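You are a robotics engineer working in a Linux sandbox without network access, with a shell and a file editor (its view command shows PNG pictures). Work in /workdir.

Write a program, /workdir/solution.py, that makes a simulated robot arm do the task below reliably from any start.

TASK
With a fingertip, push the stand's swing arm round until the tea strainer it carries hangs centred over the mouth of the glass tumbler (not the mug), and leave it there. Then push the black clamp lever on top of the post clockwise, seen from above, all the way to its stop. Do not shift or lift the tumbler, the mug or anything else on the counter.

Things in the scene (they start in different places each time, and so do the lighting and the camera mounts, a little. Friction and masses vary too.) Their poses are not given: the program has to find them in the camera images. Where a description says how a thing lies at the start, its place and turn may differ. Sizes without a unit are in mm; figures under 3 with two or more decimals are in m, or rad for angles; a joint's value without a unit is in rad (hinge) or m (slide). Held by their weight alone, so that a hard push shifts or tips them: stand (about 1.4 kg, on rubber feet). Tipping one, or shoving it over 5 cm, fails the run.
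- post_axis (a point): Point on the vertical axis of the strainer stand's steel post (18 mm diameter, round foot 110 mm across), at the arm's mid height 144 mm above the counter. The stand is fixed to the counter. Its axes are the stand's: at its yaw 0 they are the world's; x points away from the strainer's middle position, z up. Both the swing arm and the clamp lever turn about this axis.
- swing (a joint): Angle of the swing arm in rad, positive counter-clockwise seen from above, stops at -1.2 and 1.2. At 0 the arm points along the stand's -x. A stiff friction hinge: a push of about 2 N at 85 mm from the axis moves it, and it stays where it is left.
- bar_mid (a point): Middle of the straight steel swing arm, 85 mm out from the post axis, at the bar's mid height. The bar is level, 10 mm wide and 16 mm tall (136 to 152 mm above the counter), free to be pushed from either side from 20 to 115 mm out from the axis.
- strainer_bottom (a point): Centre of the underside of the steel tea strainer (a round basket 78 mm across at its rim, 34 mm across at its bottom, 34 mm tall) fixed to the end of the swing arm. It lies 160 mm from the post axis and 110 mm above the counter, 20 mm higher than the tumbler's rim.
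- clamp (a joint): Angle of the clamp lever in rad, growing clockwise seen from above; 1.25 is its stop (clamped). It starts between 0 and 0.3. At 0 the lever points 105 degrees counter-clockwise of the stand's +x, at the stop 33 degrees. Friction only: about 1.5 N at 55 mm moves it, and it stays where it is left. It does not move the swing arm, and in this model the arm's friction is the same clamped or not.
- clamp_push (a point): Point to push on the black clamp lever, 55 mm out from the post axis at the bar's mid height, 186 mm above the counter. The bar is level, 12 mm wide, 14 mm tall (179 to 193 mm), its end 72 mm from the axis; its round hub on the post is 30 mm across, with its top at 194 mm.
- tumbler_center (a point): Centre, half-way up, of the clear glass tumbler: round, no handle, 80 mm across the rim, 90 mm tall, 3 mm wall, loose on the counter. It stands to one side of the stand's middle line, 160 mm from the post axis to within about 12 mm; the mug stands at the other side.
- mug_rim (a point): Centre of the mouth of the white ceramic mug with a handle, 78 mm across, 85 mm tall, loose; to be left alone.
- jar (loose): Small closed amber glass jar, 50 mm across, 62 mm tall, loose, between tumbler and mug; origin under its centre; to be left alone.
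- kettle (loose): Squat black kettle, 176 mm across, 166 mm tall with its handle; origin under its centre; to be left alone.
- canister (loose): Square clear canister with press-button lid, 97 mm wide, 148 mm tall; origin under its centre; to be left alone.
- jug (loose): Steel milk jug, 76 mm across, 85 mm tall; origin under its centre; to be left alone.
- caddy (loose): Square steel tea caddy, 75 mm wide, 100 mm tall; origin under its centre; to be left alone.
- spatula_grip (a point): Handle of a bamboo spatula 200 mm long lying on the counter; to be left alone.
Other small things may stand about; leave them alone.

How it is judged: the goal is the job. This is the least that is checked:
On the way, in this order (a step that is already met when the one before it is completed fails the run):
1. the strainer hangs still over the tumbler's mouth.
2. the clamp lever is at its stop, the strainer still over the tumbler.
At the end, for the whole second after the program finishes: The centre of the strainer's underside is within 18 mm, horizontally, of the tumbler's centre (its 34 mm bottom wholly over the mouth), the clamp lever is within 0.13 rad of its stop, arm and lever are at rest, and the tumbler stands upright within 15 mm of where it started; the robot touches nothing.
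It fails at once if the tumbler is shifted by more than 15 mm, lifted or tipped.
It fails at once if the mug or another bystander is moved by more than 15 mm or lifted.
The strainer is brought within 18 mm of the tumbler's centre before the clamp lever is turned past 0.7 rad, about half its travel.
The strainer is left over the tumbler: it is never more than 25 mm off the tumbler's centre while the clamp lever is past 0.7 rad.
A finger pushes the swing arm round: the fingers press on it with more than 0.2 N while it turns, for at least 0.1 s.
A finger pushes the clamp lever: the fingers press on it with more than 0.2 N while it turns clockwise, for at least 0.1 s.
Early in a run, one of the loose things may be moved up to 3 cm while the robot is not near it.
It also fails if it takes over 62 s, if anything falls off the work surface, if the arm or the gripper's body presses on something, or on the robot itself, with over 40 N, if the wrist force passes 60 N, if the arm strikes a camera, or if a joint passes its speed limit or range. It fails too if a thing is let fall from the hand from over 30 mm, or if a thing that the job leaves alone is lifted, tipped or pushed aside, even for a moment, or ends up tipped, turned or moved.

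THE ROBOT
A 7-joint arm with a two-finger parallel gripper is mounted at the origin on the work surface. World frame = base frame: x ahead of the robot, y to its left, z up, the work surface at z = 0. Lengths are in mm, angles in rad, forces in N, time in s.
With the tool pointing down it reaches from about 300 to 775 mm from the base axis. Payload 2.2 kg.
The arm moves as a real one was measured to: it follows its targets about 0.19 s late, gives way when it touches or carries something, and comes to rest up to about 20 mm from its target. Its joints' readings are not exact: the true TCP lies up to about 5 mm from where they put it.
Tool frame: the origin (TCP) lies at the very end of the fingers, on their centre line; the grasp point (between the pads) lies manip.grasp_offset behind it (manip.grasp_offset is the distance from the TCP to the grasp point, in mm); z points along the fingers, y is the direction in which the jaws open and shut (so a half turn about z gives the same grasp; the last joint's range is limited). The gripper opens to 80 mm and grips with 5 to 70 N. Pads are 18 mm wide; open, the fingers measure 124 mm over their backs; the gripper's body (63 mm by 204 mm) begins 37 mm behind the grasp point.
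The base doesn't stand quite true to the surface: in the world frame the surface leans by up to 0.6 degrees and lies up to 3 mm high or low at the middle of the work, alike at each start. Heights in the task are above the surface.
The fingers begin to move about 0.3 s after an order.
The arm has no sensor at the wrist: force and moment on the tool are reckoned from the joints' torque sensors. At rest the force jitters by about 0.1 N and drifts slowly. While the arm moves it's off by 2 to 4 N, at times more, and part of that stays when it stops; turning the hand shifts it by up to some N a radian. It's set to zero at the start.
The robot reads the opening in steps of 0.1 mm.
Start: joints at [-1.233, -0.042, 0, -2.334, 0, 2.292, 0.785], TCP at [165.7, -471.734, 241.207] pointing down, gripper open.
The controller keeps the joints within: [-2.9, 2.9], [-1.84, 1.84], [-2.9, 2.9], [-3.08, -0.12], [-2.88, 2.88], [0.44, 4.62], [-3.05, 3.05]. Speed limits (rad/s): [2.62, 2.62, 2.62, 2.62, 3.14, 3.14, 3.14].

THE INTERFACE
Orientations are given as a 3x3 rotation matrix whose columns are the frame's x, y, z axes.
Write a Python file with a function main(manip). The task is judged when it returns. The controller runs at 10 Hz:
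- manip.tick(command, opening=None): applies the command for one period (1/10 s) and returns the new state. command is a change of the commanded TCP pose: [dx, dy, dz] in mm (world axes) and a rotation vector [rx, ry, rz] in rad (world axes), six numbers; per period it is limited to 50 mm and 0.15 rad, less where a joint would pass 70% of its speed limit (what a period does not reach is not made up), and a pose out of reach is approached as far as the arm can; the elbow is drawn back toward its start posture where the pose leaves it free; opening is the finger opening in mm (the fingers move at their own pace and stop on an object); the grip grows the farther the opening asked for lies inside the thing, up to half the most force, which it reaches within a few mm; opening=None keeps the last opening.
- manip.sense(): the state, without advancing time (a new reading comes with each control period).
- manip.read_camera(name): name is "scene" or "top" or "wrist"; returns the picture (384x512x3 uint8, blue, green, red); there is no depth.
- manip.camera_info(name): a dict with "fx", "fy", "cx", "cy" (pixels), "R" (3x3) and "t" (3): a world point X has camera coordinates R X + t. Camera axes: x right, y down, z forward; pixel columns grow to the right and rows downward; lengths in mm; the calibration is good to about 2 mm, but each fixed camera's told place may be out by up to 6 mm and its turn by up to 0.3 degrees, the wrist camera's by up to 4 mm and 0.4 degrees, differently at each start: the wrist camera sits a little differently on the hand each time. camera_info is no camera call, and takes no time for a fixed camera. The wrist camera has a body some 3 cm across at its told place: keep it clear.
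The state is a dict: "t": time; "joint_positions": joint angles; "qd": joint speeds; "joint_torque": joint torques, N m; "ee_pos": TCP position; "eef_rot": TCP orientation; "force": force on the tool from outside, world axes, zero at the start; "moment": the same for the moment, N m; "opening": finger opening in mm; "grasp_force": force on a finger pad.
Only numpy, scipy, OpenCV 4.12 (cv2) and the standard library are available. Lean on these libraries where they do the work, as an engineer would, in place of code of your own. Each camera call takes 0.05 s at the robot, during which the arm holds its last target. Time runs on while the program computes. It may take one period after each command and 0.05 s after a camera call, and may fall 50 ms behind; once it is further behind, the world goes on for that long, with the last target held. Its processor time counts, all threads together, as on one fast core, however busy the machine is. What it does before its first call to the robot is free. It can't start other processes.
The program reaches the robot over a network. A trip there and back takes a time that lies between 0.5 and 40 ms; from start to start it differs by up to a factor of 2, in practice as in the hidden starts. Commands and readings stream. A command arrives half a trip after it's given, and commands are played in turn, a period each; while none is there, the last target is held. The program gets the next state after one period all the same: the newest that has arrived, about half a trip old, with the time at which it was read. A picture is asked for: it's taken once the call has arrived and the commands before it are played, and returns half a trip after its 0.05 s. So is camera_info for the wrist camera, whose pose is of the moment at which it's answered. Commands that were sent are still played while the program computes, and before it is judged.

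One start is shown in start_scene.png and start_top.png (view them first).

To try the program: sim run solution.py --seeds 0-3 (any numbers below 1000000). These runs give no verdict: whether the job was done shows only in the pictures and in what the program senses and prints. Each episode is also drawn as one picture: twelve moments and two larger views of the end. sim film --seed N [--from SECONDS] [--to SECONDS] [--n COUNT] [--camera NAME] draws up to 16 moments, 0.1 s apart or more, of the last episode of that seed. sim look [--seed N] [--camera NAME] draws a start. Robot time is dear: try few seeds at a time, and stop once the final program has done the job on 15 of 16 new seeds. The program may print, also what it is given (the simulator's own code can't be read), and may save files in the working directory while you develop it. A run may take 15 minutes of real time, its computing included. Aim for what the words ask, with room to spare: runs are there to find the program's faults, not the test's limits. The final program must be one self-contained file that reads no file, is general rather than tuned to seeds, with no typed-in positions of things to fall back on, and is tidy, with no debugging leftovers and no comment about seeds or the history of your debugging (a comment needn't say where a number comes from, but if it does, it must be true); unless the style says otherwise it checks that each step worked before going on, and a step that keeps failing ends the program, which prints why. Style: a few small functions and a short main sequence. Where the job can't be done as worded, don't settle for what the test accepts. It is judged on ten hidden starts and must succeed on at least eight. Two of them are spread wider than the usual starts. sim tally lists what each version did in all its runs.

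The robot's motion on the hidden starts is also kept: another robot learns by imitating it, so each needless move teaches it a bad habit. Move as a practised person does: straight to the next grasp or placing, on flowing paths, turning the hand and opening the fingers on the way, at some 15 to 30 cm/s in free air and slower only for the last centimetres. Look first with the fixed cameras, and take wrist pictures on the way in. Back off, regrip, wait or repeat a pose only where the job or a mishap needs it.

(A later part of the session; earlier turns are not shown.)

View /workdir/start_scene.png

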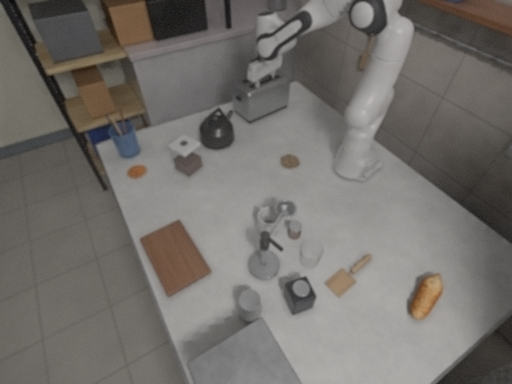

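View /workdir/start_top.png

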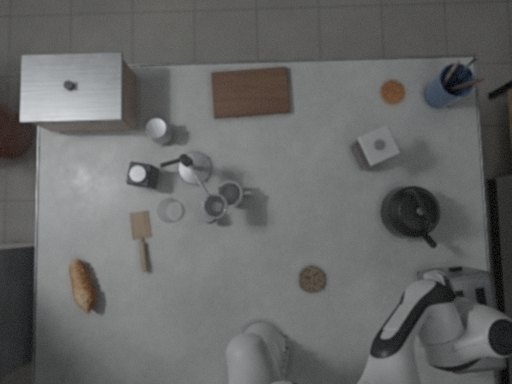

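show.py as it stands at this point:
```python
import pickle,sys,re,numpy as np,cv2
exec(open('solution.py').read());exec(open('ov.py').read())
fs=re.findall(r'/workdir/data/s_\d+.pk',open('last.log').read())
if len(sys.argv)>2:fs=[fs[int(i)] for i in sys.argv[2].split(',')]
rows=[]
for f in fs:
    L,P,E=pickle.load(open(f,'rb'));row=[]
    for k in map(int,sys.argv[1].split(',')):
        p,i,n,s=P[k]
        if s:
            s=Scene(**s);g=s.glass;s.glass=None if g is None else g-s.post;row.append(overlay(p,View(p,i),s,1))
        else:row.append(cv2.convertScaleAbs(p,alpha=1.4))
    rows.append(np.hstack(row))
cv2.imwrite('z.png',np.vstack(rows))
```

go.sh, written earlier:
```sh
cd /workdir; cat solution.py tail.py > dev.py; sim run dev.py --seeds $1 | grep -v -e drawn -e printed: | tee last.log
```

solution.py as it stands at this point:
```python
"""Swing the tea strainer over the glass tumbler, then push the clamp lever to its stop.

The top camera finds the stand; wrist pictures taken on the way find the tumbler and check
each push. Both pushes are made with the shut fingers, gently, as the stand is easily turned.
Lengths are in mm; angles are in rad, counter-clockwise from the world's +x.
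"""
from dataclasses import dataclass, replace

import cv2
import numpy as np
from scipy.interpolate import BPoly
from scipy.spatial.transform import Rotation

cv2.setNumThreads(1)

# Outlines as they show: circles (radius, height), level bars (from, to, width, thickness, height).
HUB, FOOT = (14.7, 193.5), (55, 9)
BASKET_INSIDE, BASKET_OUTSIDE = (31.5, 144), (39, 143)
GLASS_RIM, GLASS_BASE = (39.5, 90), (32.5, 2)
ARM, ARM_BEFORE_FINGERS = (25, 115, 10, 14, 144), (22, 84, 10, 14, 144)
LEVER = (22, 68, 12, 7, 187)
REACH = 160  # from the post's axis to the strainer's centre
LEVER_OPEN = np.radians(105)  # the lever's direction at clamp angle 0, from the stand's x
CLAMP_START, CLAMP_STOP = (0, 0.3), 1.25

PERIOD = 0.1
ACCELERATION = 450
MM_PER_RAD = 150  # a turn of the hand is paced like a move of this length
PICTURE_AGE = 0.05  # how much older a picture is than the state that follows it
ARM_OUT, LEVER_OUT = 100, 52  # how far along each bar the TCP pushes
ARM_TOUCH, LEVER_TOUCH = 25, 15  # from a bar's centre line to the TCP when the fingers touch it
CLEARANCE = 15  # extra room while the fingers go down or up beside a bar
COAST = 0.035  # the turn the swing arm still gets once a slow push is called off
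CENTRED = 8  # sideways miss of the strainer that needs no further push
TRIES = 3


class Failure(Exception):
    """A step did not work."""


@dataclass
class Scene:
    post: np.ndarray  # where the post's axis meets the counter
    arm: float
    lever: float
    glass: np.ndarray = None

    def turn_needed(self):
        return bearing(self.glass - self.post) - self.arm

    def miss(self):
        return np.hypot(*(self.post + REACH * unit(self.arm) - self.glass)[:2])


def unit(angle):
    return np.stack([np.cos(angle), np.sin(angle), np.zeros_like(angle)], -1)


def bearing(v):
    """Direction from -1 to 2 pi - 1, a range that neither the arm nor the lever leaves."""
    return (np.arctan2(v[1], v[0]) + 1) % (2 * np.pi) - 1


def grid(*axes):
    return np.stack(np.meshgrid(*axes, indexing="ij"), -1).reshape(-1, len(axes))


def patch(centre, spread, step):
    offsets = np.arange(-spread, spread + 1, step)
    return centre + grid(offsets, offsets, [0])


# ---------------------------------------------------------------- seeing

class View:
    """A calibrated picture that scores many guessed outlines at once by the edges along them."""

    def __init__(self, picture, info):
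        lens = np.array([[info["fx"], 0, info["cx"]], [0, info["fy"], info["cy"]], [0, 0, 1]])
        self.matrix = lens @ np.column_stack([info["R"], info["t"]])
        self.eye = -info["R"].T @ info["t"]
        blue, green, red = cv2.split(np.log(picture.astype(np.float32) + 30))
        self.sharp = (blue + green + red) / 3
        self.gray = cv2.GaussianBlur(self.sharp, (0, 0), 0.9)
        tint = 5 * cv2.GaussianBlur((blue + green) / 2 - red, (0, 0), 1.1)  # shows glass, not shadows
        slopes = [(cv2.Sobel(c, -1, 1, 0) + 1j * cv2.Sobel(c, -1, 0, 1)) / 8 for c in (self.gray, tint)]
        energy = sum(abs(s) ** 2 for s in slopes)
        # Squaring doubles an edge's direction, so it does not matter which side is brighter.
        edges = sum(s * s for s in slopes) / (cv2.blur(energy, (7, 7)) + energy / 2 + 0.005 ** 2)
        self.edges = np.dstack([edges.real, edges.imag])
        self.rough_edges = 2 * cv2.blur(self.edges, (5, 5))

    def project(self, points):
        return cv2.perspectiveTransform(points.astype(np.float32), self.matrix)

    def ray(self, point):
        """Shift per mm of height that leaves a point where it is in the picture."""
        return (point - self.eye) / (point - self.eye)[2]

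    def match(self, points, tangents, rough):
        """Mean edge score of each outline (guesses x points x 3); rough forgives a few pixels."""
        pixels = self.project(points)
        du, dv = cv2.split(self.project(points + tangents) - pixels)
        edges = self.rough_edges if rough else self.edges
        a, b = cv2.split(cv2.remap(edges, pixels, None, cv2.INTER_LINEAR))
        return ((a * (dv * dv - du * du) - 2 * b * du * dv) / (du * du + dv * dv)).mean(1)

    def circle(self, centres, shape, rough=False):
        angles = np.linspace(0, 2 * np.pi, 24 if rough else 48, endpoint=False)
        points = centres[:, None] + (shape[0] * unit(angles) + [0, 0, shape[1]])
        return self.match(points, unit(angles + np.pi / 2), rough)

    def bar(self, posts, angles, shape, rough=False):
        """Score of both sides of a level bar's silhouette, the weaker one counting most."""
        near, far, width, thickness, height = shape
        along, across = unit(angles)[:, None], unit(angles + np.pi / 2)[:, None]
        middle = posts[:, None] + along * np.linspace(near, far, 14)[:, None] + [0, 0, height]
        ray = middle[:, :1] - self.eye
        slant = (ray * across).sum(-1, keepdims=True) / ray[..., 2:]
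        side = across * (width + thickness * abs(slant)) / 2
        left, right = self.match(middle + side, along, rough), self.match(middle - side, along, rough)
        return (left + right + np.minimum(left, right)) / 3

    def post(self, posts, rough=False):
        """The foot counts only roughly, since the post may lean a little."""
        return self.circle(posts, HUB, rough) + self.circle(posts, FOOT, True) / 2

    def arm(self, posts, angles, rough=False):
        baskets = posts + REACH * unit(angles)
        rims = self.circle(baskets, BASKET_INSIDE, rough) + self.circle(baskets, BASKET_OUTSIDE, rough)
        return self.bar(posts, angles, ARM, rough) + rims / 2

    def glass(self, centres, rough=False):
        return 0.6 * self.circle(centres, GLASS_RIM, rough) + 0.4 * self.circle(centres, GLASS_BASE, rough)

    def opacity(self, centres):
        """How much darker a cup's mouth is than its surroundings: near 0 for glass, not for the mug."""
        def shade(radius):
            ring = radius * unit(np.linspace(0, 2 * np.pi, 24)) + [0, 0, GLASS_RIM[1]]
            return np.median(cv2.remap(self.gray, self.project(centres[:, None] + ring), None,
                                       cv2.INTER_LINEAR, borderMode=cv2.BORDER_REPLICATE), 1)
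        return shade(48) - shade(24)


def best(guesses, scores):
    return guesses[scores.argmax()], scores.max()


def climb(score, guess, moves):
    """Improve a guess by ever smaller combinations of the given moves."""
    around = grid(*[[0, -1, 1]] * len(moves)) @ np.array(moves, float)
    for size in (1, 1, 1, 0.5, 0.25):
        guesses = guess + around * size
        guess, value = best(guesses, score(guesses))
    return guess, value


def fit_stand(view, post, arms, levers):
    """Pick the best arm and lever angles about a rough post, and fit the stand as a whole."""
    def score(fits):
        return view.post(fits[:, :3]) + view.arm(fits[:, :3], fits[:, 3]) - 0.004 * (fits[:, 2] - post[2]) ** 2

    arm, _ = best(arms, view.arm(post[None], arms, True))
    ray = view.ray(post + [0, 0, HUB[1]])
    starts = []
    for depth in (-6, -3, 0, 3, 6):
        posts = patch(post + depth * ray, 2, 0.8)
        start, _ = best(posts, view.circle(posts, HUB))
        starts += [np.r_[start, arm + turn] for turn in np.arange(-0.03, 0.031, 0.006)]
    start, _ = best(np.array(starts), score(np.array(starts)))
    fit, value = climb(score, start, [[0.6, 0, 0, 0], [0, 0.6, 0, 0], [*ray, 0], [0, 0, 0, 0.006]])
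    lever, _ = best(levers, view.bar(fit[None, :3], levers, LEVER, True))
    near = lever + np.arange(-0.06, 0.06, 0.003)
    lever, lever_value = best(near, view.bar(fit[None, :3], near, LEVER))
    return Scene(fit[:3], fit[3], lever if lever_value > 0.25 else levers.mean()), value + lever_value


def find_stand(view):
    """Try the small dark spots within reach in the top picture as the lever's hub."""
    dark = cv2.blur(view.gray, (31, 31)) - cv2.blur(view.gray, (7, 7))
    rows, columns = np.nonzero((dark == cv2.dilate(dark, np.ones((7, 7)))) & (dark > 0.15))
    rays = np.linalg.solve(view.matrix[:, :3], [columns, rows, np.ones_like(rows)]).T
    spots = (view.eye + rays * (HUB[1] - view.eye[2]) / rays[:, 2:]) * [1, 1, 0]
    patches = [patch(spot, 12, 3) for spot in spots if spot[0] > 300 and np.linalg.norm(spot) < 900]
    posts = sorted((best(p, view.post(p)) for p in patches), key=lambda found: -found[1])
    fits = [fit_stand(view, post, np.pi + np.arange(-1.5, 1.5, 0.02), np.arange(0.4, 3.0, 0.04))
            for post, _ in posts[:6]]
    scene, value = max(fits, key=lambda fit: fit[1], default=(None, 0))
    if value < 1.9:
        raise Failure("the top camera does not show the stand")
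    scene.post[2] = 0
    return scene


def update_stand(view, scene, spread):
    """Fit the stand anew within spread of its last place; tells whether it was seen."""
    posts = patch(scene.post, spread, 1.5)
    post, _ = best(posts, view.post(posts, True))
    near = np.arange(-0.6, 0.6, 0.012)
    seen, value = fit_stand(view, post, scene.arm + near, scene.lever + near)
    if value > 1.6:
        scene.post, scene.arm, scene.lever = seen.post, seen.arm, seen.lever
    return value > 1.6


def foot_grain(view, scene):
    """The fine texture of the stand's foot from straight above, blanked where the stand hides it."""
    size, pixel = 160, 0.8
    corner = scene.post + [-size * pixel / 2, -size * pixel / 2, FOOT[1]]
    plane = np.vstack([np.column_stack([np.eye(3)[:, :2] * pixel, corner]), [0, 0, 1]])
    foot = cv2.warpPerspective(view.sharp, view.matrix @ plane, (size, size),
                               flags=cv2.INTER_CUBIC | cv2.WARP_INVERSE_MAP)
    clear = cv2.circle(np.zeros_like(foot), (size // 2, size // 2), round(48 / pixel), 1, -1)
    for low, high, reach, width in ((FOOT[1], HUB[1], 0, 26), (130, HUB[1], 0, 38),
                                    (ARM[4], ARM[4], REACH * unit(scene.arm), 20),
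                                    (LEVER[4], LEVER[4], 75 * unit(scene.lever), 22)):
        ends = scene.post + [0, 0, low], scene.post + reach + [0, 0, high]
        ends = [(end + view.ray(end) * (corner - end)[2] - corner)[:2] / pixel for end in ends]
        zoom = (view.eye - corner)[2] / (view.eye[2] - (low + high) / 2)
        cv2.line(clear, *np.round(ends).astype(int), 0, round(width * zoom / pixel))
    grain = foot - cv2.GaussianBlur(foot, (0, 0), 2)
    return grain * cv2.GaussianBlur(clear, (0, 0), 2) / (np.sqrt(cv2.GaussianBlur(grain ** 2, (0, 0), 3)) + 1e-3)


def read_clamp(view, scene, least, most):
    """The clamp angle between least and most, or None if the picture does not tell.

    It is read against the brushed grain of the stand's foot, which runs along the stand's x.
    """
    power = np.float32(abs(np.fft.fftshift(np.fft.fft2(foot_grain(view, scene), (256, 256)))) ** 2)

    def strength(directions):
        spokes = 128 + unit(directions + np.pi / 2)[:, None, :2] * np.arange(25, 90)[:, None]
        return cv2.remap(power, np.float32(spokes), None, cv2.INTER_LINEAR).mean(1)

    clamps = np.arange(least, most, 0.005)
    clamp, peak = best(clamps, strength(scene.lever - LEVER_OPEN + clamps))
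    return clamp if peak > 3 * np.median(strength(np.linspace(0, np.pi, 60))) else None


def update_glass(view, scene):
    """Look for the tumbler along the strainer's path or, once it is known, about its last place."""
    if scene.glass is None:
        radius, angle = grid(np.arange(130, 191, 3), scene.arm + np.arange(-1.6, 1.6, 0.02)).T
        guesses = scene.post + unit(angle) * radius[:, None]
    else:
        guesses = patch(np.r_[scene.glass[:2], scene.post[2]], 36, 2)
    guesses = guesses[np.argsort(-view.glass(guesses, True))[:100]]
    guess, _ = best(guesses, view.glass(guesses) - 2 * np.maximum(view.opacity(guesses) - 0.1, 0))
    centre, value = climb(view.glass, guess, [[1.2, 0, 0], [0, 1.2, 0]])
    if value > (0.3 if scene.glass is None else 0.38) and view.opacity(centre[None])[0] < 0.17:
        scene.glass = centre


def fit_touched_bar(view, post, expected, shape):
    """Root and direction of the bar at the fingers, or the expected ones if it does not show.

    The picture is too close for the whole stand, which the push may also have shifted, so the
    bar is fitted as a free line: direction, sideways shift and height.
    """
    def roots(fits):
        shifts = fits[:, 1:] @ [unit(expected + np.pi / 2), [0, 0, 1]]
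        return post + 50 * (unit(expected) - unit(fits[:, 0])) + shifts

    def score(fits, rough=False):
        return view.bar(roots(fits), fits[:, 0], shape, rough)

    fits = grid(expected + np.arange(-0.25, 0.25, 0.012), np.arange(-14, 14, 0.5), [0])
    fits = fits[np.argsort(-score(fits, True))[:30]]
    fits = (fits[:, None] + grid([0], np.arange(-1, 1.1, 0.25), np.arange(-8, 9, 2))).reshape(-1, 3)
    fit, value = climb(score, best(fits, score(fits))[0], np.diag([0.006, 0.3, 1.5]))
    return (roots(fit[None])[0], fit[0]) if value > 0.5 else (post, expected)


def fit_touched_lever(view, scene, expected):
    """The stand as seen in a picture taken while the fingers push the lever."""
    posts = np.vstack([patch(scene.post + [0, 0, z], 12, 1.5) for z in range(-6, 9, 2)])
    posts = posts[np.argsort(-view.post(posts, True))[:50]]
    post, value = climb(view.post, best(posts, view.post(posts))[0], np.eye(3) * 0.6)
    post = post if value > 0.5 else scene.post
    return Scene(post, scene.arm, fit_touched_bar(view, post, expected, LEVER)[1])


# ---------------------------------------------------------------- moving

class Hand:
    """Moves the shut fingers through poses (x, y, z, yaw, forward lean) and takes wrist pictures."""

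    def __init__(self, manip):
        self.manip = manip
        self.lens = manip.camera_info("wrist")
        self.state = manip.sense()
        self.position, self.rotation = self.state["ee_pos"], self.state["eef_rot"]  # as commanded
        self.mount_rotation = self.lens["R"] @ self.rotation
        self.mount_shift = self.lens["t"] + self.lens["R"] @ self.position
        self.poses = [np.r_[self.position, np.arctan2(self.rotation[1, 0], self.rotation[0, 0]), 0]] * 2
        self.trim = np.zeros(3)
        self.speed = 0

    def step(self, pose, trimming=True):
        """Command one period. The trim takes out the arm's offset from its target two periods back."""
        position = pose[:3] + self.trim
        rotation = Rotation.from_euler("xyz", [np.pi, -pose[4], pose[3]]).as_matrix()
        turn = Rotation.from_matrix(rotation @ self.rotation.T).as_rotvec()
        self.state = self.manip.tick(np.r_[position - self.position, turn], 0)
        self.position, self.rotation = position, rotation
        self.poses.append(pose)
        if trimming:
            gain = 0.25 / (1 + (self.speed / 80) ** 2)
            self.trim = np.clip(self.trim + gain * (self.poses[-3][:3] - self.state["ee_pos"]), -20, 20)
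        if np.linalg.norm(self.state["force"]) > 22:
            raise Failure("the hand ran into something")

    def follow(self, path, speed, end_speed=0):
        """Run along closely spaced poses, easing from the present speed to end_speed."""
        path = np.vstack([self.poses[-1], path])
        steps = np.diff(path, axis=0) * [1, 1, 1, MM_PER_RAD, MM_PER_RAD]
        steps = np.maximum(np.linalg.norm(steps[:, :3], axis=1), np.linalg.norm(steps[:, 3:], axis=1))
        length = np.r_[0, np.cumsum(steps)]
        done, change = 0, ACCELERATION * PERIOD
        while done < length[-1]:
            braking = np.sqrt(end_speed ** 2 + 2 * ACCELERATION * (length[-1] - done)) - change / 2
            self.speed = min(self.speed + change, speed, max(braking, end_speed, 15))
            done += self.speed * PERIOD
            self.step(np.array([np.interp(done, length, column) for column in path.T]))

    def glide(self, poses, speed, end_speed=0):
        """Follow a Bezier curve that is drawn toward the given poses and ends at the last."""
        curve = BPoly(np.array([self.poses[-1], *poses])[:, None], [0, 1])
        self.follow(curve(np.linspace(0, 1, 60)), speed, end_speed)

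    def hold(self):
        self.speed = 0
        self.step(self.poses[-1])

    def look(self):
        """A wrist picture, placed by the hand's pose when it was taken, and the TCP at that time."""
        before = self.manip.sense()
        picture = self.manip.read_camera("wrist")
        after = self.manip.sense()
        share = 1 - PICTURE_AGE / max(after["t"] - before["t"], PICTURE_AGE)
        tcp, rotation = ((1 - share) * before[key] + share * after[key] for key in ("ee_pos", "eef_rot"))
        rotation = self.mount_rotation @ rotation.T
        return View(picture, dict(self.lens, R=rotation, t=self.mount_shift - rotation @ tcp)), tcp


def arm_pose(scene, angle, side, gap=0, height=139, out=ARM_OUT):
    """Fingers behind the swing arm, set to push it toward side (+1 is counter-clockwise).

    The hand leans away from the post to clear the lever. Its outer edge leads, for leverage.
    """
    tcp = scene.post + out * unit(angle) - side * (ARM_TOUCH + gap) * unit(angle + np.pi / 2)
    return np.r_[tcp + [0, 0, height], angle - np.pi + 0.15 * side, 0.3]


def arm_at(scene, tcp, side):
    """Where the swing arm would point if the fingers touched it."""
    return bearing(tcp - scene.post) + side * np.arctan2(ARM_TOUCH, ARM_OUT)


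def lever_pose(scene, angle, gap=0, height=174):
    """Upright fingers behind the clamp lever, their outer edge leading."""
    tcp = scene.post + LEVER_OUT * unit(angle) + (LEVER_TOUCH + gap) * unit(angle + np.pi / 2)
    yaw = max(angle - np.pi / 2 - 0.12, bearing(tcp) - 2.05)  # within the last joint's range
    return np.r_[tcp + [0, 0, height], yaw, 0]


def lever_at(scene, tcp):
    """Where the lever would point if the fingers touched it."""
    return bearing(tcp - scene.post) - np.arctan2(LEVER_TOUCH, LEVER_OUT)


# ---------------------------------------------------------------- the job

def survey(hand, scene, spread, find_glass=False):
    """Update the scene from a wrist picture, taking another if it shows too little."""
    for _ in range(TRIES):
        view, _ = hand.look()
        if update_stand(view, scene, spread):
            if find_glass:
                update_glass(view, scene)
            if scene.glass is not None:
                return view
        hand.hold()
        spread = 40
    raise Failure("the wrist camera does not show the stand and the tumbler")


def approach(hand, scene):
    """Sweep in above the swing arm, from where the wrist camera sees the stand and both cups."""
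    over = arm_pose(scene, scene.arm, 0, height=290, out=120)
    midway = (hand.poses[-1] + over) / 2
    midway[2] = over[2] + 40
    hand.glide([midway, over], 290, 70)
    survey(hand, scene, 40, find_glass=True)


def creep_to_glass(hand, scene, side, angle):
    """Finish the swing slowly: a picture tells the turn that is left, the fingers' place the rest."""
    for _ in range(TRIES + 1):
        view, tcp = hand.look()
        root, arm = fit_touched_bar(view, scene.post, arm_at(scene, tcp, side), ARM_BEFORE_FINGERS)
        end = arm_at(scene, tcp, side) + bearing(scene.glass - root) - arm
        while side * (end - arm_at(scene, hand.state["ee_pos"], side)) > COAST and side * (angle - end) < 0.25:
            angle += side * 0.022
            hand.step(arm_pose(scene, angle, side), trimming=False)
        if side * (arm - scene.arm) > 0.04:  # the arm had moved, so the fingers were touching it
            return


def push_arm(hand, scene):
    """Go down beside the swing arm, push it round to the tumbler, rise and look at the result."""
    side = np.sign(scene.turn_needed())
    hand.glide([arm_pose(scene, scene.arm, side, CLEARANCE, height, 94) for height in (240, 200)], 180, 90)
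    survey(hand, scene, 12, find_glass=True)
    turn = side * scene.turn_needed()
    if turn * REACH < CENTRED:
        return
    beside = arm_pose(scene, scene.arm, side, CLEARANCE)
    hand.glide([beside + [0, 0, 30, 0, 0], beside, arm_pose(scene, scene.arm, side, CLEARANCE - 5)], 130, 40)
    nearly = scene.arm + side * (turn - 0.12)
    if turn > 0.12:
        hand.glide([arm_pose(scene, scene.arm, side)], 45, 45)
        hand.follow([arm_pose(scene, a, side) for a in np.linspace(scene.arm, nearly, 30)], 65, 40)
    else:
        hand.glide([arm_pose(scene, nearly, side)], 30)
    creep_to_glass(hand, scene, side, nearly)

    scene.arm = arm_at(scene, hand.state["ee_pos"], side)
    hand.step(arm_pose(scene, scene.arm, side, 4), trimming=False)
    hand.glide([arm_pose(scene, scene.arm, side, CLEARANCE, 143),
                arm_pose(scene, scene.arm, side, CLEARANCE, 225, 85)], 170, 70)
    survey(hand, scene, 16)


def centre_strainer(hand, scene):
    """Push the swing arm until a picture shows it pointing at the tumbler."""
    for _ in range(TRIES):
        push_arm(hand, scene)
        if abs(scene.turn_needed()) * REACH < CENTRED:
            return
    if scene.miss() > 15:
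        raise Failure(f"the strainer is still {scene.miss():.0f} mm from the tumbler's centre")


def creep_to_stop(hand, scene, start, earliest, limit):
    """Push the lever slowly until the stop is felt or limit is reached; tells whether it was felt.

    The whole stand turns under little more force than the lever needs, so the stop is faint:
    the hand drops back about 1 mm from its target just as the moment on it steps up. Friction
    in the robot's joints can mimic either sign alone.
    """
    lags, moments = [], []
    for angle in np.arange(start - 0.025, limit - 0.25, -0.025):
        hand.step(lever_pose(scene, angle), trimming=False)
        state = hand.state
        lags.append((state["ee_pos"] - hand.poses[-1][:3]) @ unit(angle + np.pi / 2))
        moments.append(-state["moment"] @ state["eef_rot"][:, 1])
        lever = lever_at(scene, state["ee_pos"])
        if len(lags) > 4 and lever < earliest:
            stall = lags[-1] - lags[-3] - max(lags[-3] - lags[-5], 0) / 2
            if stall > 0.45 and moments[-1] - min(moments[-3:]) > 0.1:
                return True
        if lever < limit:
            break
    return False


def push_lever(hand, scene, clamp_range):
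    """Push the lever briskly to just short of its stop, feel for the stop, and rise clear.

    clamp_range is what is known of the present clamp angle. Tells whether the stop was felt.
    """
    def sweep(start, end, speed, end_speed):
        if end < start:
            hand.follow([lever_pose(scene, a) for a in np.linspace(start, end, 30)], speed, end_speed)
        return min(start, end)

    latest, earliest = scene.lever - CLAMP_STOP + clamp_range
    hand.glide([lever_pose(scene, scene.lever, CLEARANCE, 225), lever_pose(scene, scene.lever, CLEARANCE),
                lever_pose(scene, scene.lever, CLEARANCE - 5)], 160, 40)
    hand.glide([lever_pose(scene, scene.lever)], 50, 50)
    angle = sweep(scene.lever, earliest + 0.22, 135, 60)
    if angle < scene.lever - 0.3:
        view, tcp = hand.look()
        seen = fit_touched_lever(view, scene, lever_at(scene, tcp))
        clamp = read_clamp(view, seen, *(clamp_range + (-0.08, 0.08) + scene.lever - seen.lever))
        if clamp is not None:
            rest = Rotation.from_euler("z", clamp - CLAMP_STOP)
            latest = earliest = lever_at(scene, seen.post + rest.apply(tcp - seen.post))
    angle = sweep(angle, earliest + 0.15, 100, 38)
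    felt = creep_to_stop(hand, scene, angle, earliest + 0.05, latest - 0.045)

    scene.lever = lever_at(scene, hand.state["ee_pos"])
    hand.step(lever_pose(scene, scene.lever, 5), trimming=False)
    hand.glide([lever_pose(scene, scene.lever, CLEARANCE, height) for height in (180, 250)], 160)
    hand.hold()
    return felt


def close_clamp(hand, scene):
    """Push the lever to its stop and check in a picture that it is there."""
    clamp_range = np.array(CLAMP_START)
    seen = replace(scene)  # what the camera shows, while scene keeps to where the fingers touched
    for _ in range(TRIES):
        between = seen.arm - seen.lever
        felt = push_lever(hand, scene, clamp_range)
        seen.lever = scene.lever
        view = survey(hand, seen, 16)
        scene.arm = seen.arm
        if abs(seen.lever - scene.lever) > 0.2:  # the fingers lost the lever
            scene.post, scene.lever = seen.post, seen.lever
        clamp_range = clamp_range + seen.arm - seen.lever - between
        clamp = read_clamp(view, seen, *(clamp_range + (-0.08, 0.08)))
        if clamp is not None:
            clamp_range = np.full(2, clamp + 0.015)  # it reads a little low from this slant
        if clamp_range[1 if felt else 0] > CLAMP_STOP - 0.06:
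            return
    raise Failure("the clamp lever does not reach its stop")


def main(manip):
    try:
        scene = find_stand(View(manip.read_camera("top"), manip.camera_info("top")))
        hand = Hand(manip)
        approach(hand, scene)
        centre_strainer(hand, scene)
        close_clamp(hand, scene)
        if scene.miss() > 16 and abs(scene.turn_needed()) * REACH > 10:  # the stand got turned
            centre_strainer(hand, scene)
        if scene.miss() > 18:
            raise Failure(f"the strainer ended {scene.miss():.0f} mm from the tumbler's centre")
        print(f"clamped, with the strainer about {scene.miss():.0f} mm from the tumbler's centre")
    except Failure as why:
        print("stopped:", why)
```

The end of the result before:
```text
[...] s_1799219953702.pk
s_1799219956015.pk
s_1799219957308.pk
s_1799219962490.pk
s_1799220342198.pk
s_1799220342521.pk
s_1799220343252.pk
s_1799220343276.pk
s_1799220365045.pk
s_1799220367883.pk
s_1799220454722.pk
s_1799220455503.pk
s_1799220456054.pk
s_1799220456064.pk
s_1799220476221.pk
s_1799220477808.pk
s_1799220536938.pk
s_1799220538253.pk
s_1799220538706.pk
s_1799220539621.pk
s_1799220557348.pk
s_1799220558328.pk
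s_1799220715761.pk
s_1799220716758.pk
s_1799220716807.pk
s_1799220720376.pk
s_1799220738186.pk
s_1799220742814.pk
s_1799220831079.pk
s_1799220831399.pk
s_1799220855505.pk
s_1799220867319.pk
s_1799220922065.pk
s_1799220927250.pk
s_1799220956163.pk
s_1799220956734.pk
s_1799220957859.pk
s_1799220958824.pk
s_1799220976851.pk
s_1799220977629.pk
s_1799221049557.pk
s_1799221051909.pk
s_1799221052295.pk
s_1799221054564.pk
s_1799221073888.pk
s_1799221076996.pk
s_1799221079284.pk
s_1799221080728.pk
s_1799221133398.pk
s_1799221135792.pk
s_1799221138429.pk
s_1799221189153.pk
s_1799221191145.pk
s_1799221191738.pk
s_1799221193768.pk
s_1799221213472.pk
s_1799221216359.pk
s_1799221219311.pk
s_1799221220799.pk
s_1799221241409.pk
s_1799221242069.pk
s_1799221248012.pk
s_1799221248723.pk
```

```bash
cd /workdir && sed -n 300,408p solution.py; grep -A4 -e 'seed 207' -e 'seed 211' -e 'seed 206' last.log
```

View /workdir/z.png

```text

    def step(self, pose, trimming=True):
        """Command one period. The trim takes out the arm's offset from its target two periods back."""
        position = pose[:3] + self.trim
        rotation = Rotation.from_euler("xyz", [np.pi, -pose[4], pose[3]]).as_matrix()
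        turn = Rotation.from_matrix(rotation @ self.rotation.T).as_rotvec()
        self.state = self.manip.tick(np.r_[position - self.position, turn], 0)
        self.position, self.rotation = position, rotation
        self.poses.append(pose)
        if trimming:
            gain = 0.25 / (1 + (self.speed / 80) ** 2)
            self.trim = np.clip(self.trim + gain * (self.poses[-3][:3] - self.state["ee_pos"]), -20, 20)
        if np.linalg.norm(self.state["force"]) > 22:
            raise Failure("the hand ran into something")

    def follow(self, path, speed, end_speed=0):
        """Run along closely spaced poses, easing from the present speed to end_speed."""
        path = np.vstack([self.poses[-1], path])
        steps = np.diff(path, axis=0) * [1, 1, 1, MM_PER_RAD, MM_PER_RAD]
        steps = np.maximum(np.linalg.norm(steps[:, :3], axis=1), np.linalg.norm(steps[:, 3:], axis=1))
        length = np.r_[0, np.cumsum(steps)]
        done, change = 0, ACCELERATION * PERIOD
        while done < length[-1]:
            braking = np.sqrt(end_speed ** 2 + 2 * ACCELERATION * (length[-1] - done)) - change / 2
            self.speed = min(self.speed + change, speed, max(braking, end_speed, 15))
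            done += self.speed * PERIOD
            self.step(np.array([np.interp(done, length, column) for column in path.T]))

    def glide(self, poses, speed, end_speed=0):
        """Follow a Bezier curve that is drawn toward the given poses and ends at the last."""
        curve = BPoly(np.array([self.poses[-1], *poses])[:, None], [0, 1])
        self.follow(curve(np.linspace(0, 1, 60)), speed, end_speed)

    def hold(self):
        self.speed = 0
        self.step(self.poses[-1])

    def look(self):
        """A wrist picture, placed by the hand's pose when it was taken, and the TCP at that time."""
        before = self.manip.sense()
        picture = self.manip.read_camera("wrist")
        after = self.manip.sense()
        share = 1 - PICTURE_AGE / max(after["t"] - before["t"], PICTURE_AGE)
        tcp, rotation = ((1 - share) * before[key] + share * after[key] for key in ("ee_pos", "eef_rot"))
        rotation = self.mount_rotation @ rotation.T
        return View(picture, dict(self.lens, R=rotation, t=self.mount_shift - rotation @ tcp)), tcp


def arm_pose(scene, angle, side, gap=0, height=139, out=ARM_OUT):
    """Fingers behind the swing arm, set to push it toward side (+1 is counter-clockwise).

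    The hand leans away from the post to clear the lever. Its outer edge leads, for leverage.
    """
    tcp = scene.post + out * unit(angle) - side * (ARM_TOUCH + gap) * unit(angle + np.pi / 2)
    return np.r_[tcp + [0, 0, height], angle - np.pi + 0.15 * side, 0.3]


def arm_at(scene, tcp, side):
    """Where the swing arm would point if the fingers touched it."""
    return bearing(tcp - scene.post) + side * np.arctan2(ARM_TOUCH, ARM_OUT)


def lever_pose(scene, angle, gap=0, height=174):
    """Upright fingers behind the clamp lever, their outer edge leading."""
    tcp = scene.post + LEVER_OUT * unit(angle) + (LEVER_TOUCH + gap) * unit(angle + np.pi / 2)
    yaw = max(angle - np.pi / 2 - 0.12, bearing(tcp) - 2.05)  # within the last joint's range
    return np.r_[tcp + [0, 0, height], yaw, 0]


def lever_at(scene, tcp):
    """Where the lever would point if the fingers touched it."""
    return bearing(tcp - scene.post) - np.arctan2(LEVER_TOUCH, LEVER_OUT)


# ---------------------------------------------------------------- the job

def survey(hand, scene, spread, find_glass=False):
    """Update the scene from a wrist picture, taking another if it shows too little."""
    for _ in range(TRIES):
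        view, _ = hand.look()
        if update_stand(view, scene, spread):
            if find_glass:
                update_glass(view, scene)
            if scene.glass is not None:
                return view
        hand.hold()
        spread = 40
    raise Failure("the wrist camera does not show the stand and the tumbler")


def approach(hand, scene):
    """Sweep in above the swing arm, from where the wrist camera sees the stand and both cups."""
    over = arm_pose(scene, scene.arm, 0, height=290, out=120)
    midway = (hand.poses[-1] + over) / 2
    midway[2] = over[2] + 40
    hand.glide([midway, over], 290, 70)
    survey(hand, scene, 40, find_glass=True)


def creep_to_glass(hand, scene, side, angle):
    """Finish the swing slowly: a picture tells the turn that is left, the fingers' place the rest."""
    for _ in range(TRIES + 1):
        view, tcp = hand.look()
        root, arm = fit_touched_bar(view, scene.post, arm_at(scene, tcp, side), ARM_BEFORE_FINGERS)
        end = arm_at(scene, tcp, side) + bearing(scene.glass - root) - arm
        while side * (end - arm_at(scene, hand.state["ee_pos"], side)) > COAST and side * (angle - end) < 0.25:
            angle += side * 0.022
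            hand.step(arm_pose(scene, angle, side), trimming=False)
        if side * (arm - scene.arm) > 0.04:  # the arm had moved, so the fingers were touching it
seed 206: ran (15.69 s, 0.07 s of it while the program computed)
  peaks (forces smoothed over 0.04 s; joint_speed as a share of its limit): {'wrist_N': 2.42, 'joint_speed': 0.57}
    27 stand True [672.6  70.4  -2.8] arm 3.458 lever 1.971 val 2.86 
       glass None val 0.74 [584.4 -55.4  -2.8] r 153.7 b 4.101
    34 stand True [673.1  71.2  -3. ] arm 3.459 lever 1.977 val 2.79 side 102.7 miss 99.4
--
seed 207: ran (15.34 s, 0.08 s of it while the program computed)
  peaks (forces smoothed over 0.04 s; joint_speed as a share of its limit): {'wrist_N': 2.1, 'joint_speed': 0.62}
    26 stand True [561.8 134.9  -4.8] arm 3.766 lever 2.112 val 1.83 
       glass None val 0.73 [508.3  -0.   -4.8] r 145.1 b 4.335
    33 stand True [570.7 143.5  -5.5] arm 3.772 lever 2.289 val 3.03 side 84.9 miss 83.0
--
seed 211: ran (15.63 s, 0.07 s of it while the program computed)
  peaks (forces smoothed over 0.04 s; joint_speed as a share of its limit): {'wrist_N': 3.77, 'joint_speed': 0.53}
    25 stand True [606.1  65.5  -3.8] arm 3.623 lever 1.689 val 1.64 
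       glass None val 0.81 [472.1 155.6  -3.8] r 161.5 b 2.550
    32 stand True [614.1  72.7  -4. ] arm 3.630 lever 1.734 val 3.00 side -162.7 miss 158.0
```

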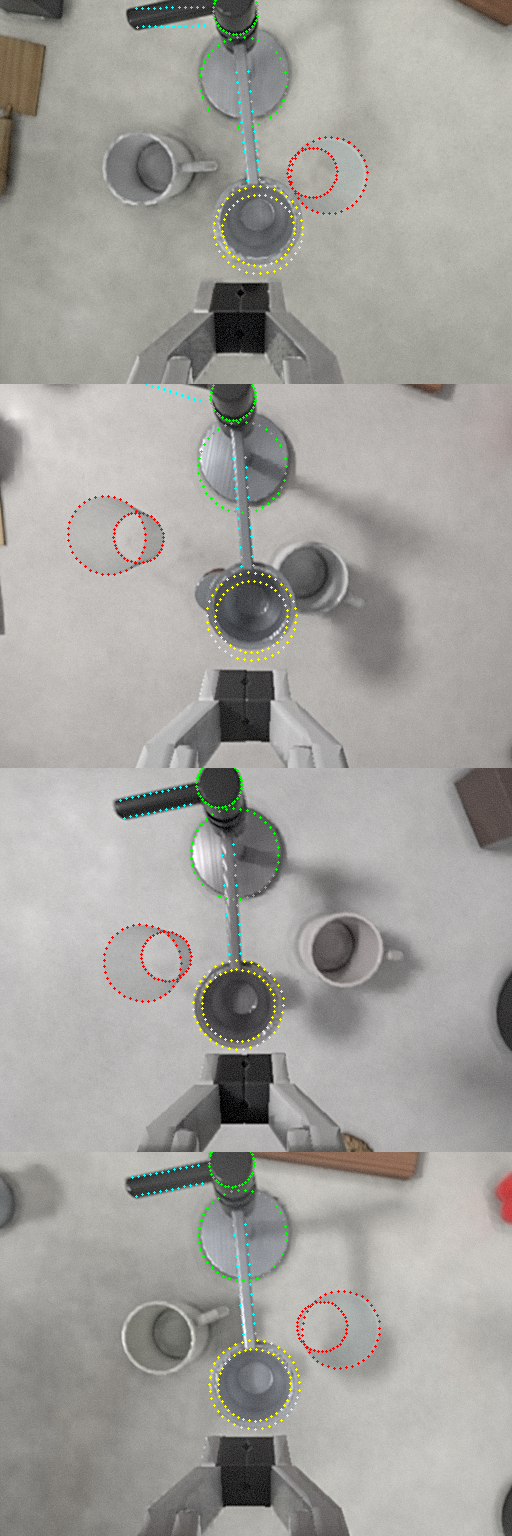

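```bash
cd /workdir && cp last.log log200.txt && sed -i 's/height=290, out=120)/height=300, out=98)/; s/survey(hand, scene, 12, find_glass=True)/survey(hand, scene, 18, find_glass=True)/' solution.py && bash go.sh 207,211,200 2>&1 | cut -c1-170; python3 show.py 1,2
```

```text
seed 207: ran (15.44 s, 0.08 s of it while the program computed)
  peaks (forces smoothed over 0.04 s; joint_speed as a share of its limit): {'wrist_N': 2.18, 'joint_speed': 0.62}
    27 stand True [569.  140.6  -2. ] arm 3.769 lever 2.271 val 3.18 
       glass None val 0.73 [508.2   1.1  -2. ] r 152.1 b 4.301
    34 stand True [569.9 143.1  -4.8] arm 3.773 lever 2.283 val 2.70 side 84.7 miss 82.5
       glass None val 0.72 [507.6   2.5  -4.8] r 153.7 b 4.295
    53 touch ahead 0.005 val 0.92 [4.121, -1.575, -1.625]
    68 stand True [565.8 143.1  -5.2] arm 4.354 lever 2.286 val 2.57 side -5.5 miss 9.5
    90 touch ahead -0.047 val 1.03 [1.66, 1.0, -2.0]
       clamp 0.666 range 0.55 1.01
    105 felt False at 1.304 lags [1.4 1.4 1.4 1.5 1.5 1.6 2.3] M [21, 25, 39, 37, 41, 45, 46]
    115 stand True [571.  136.7  -6.5] arm 4.323 lever 1.054 val 2.29 side -8.3 miss 14.1
       clamp 1.23 range 1.12 1.58
    clamped, with the strainer about 8 mm from the tumbler's centre
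    T 12.1
    CHECK side -7.1 radial -6.5 val 0.39 total 9.7 glass_shift 3.3
    /workdir/data/s_1799221498260.pk
seed 211: ran (15.83 s, 0.07 s of it while the program computed)
  peaks (forces smoothed over 0.04 s; joint_speed as a share of its limit): {'wrist_N': 2.69, 'joint_speed': 0.52}
    26 stand True [615.3  70.5  -2.8] arm 3.627 lever 1.734 val 3.42 
       glass None val 0.80 [472.8 155.   -2.8] r 165.7 b 2.606
    34 stand True [613.7  72.9  -3.8] arm 3.632 lever 1.731 val 2.66 side -162.8 miss 157.5
       glass None val 0.49 [471.7 156.7  -3.8] r 165.0 b 2.608
    64 touch ahead 0.058 val 0.88 [2.87, -1.675, -1.625]
    82 stand True [616.   73.6  -2.8] arm 2.621 lever 1.740 val 2.89 side -0.3 miss 6.5
    103 touch ahead -0.080 val 0.83 [1.085, -5.225, 2.0]
       clamp 0.94 range 0.57 1.03
    116 felt True at 1.269 lags [4.1 4.8 5.1 5.1 4.9 5.4 6.6] M [24, 25, 28, 31, 27, 49, 50]
    126 stand True [612.1  67.1  -8.8] arm 2.585 lever 0.776 val 3.28 side -1.8 miss 6.8
       clamp 1.243 range 0.85 1.31
    clamped, with the strainer about 9 mm from the tumbler's centre
    T 13.2
    CHECK side 1.8 radial 8.8 val 0.40 total 9.0 glass_shift 3.7
    /workdir/data/s_1799221502357.pk
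seed 200: ran (14.94 s, 0.08 s of it while the program computed)
  peaks (forces smoothed over 0.04 s; joint_speed as a share of its limit): {'wrist_N': 3.86, 'joint_speed': 0.51}
    25 stand True [642.4 -52.1  -3.8] arm 3.160 lever 1.712 val 2.85 
       glass None val 0.86 [518.   44.7  -3.8] r 157.7 b 2.480
    33 stand True [640.7 -50.   -6.5] arm 3.167 lever 1.727 val 2.61 side -109.3 miss 105.6
       glass None val 0.67 [515.4  45.8  -6.5] r 157.7 b 2.489
    55 touch ahead 0.030 val 1.01 [2.703, -3.575, -4.375]
    70 stand True [644.1 -50.   -6.2] arm 2.540 lever 1.727 val 2.47 side -6.1 miss 6.1
    92 touch ahead -0.081 val 0.89 [1.065, -2.0, 0.0]
       clamp 0.852 range 0.58 1.04
    106 felt False at 1.299 lags [3.4 3.8 4.2 4.6 4.9 5.1 5.2] M [24, 23, 23, 20, 20, 22, 28]
    116 stand True [637.2 -57.1 -11. ] arm 2.519 lever 0.649 val 3.23 side -12.6 miss 12.6
       clamp 1.217 range 0.98 1.44
    clamped, with the strainer about 3 mm from the tumbler's centre
    T 12.3
    CHECK side -7.2 radial 0.8 val 0.32 total 7.3 glass_shift 5.4
    /workdir/data/s_1799221500480.pk
3 run
```

View /workdir/z.png

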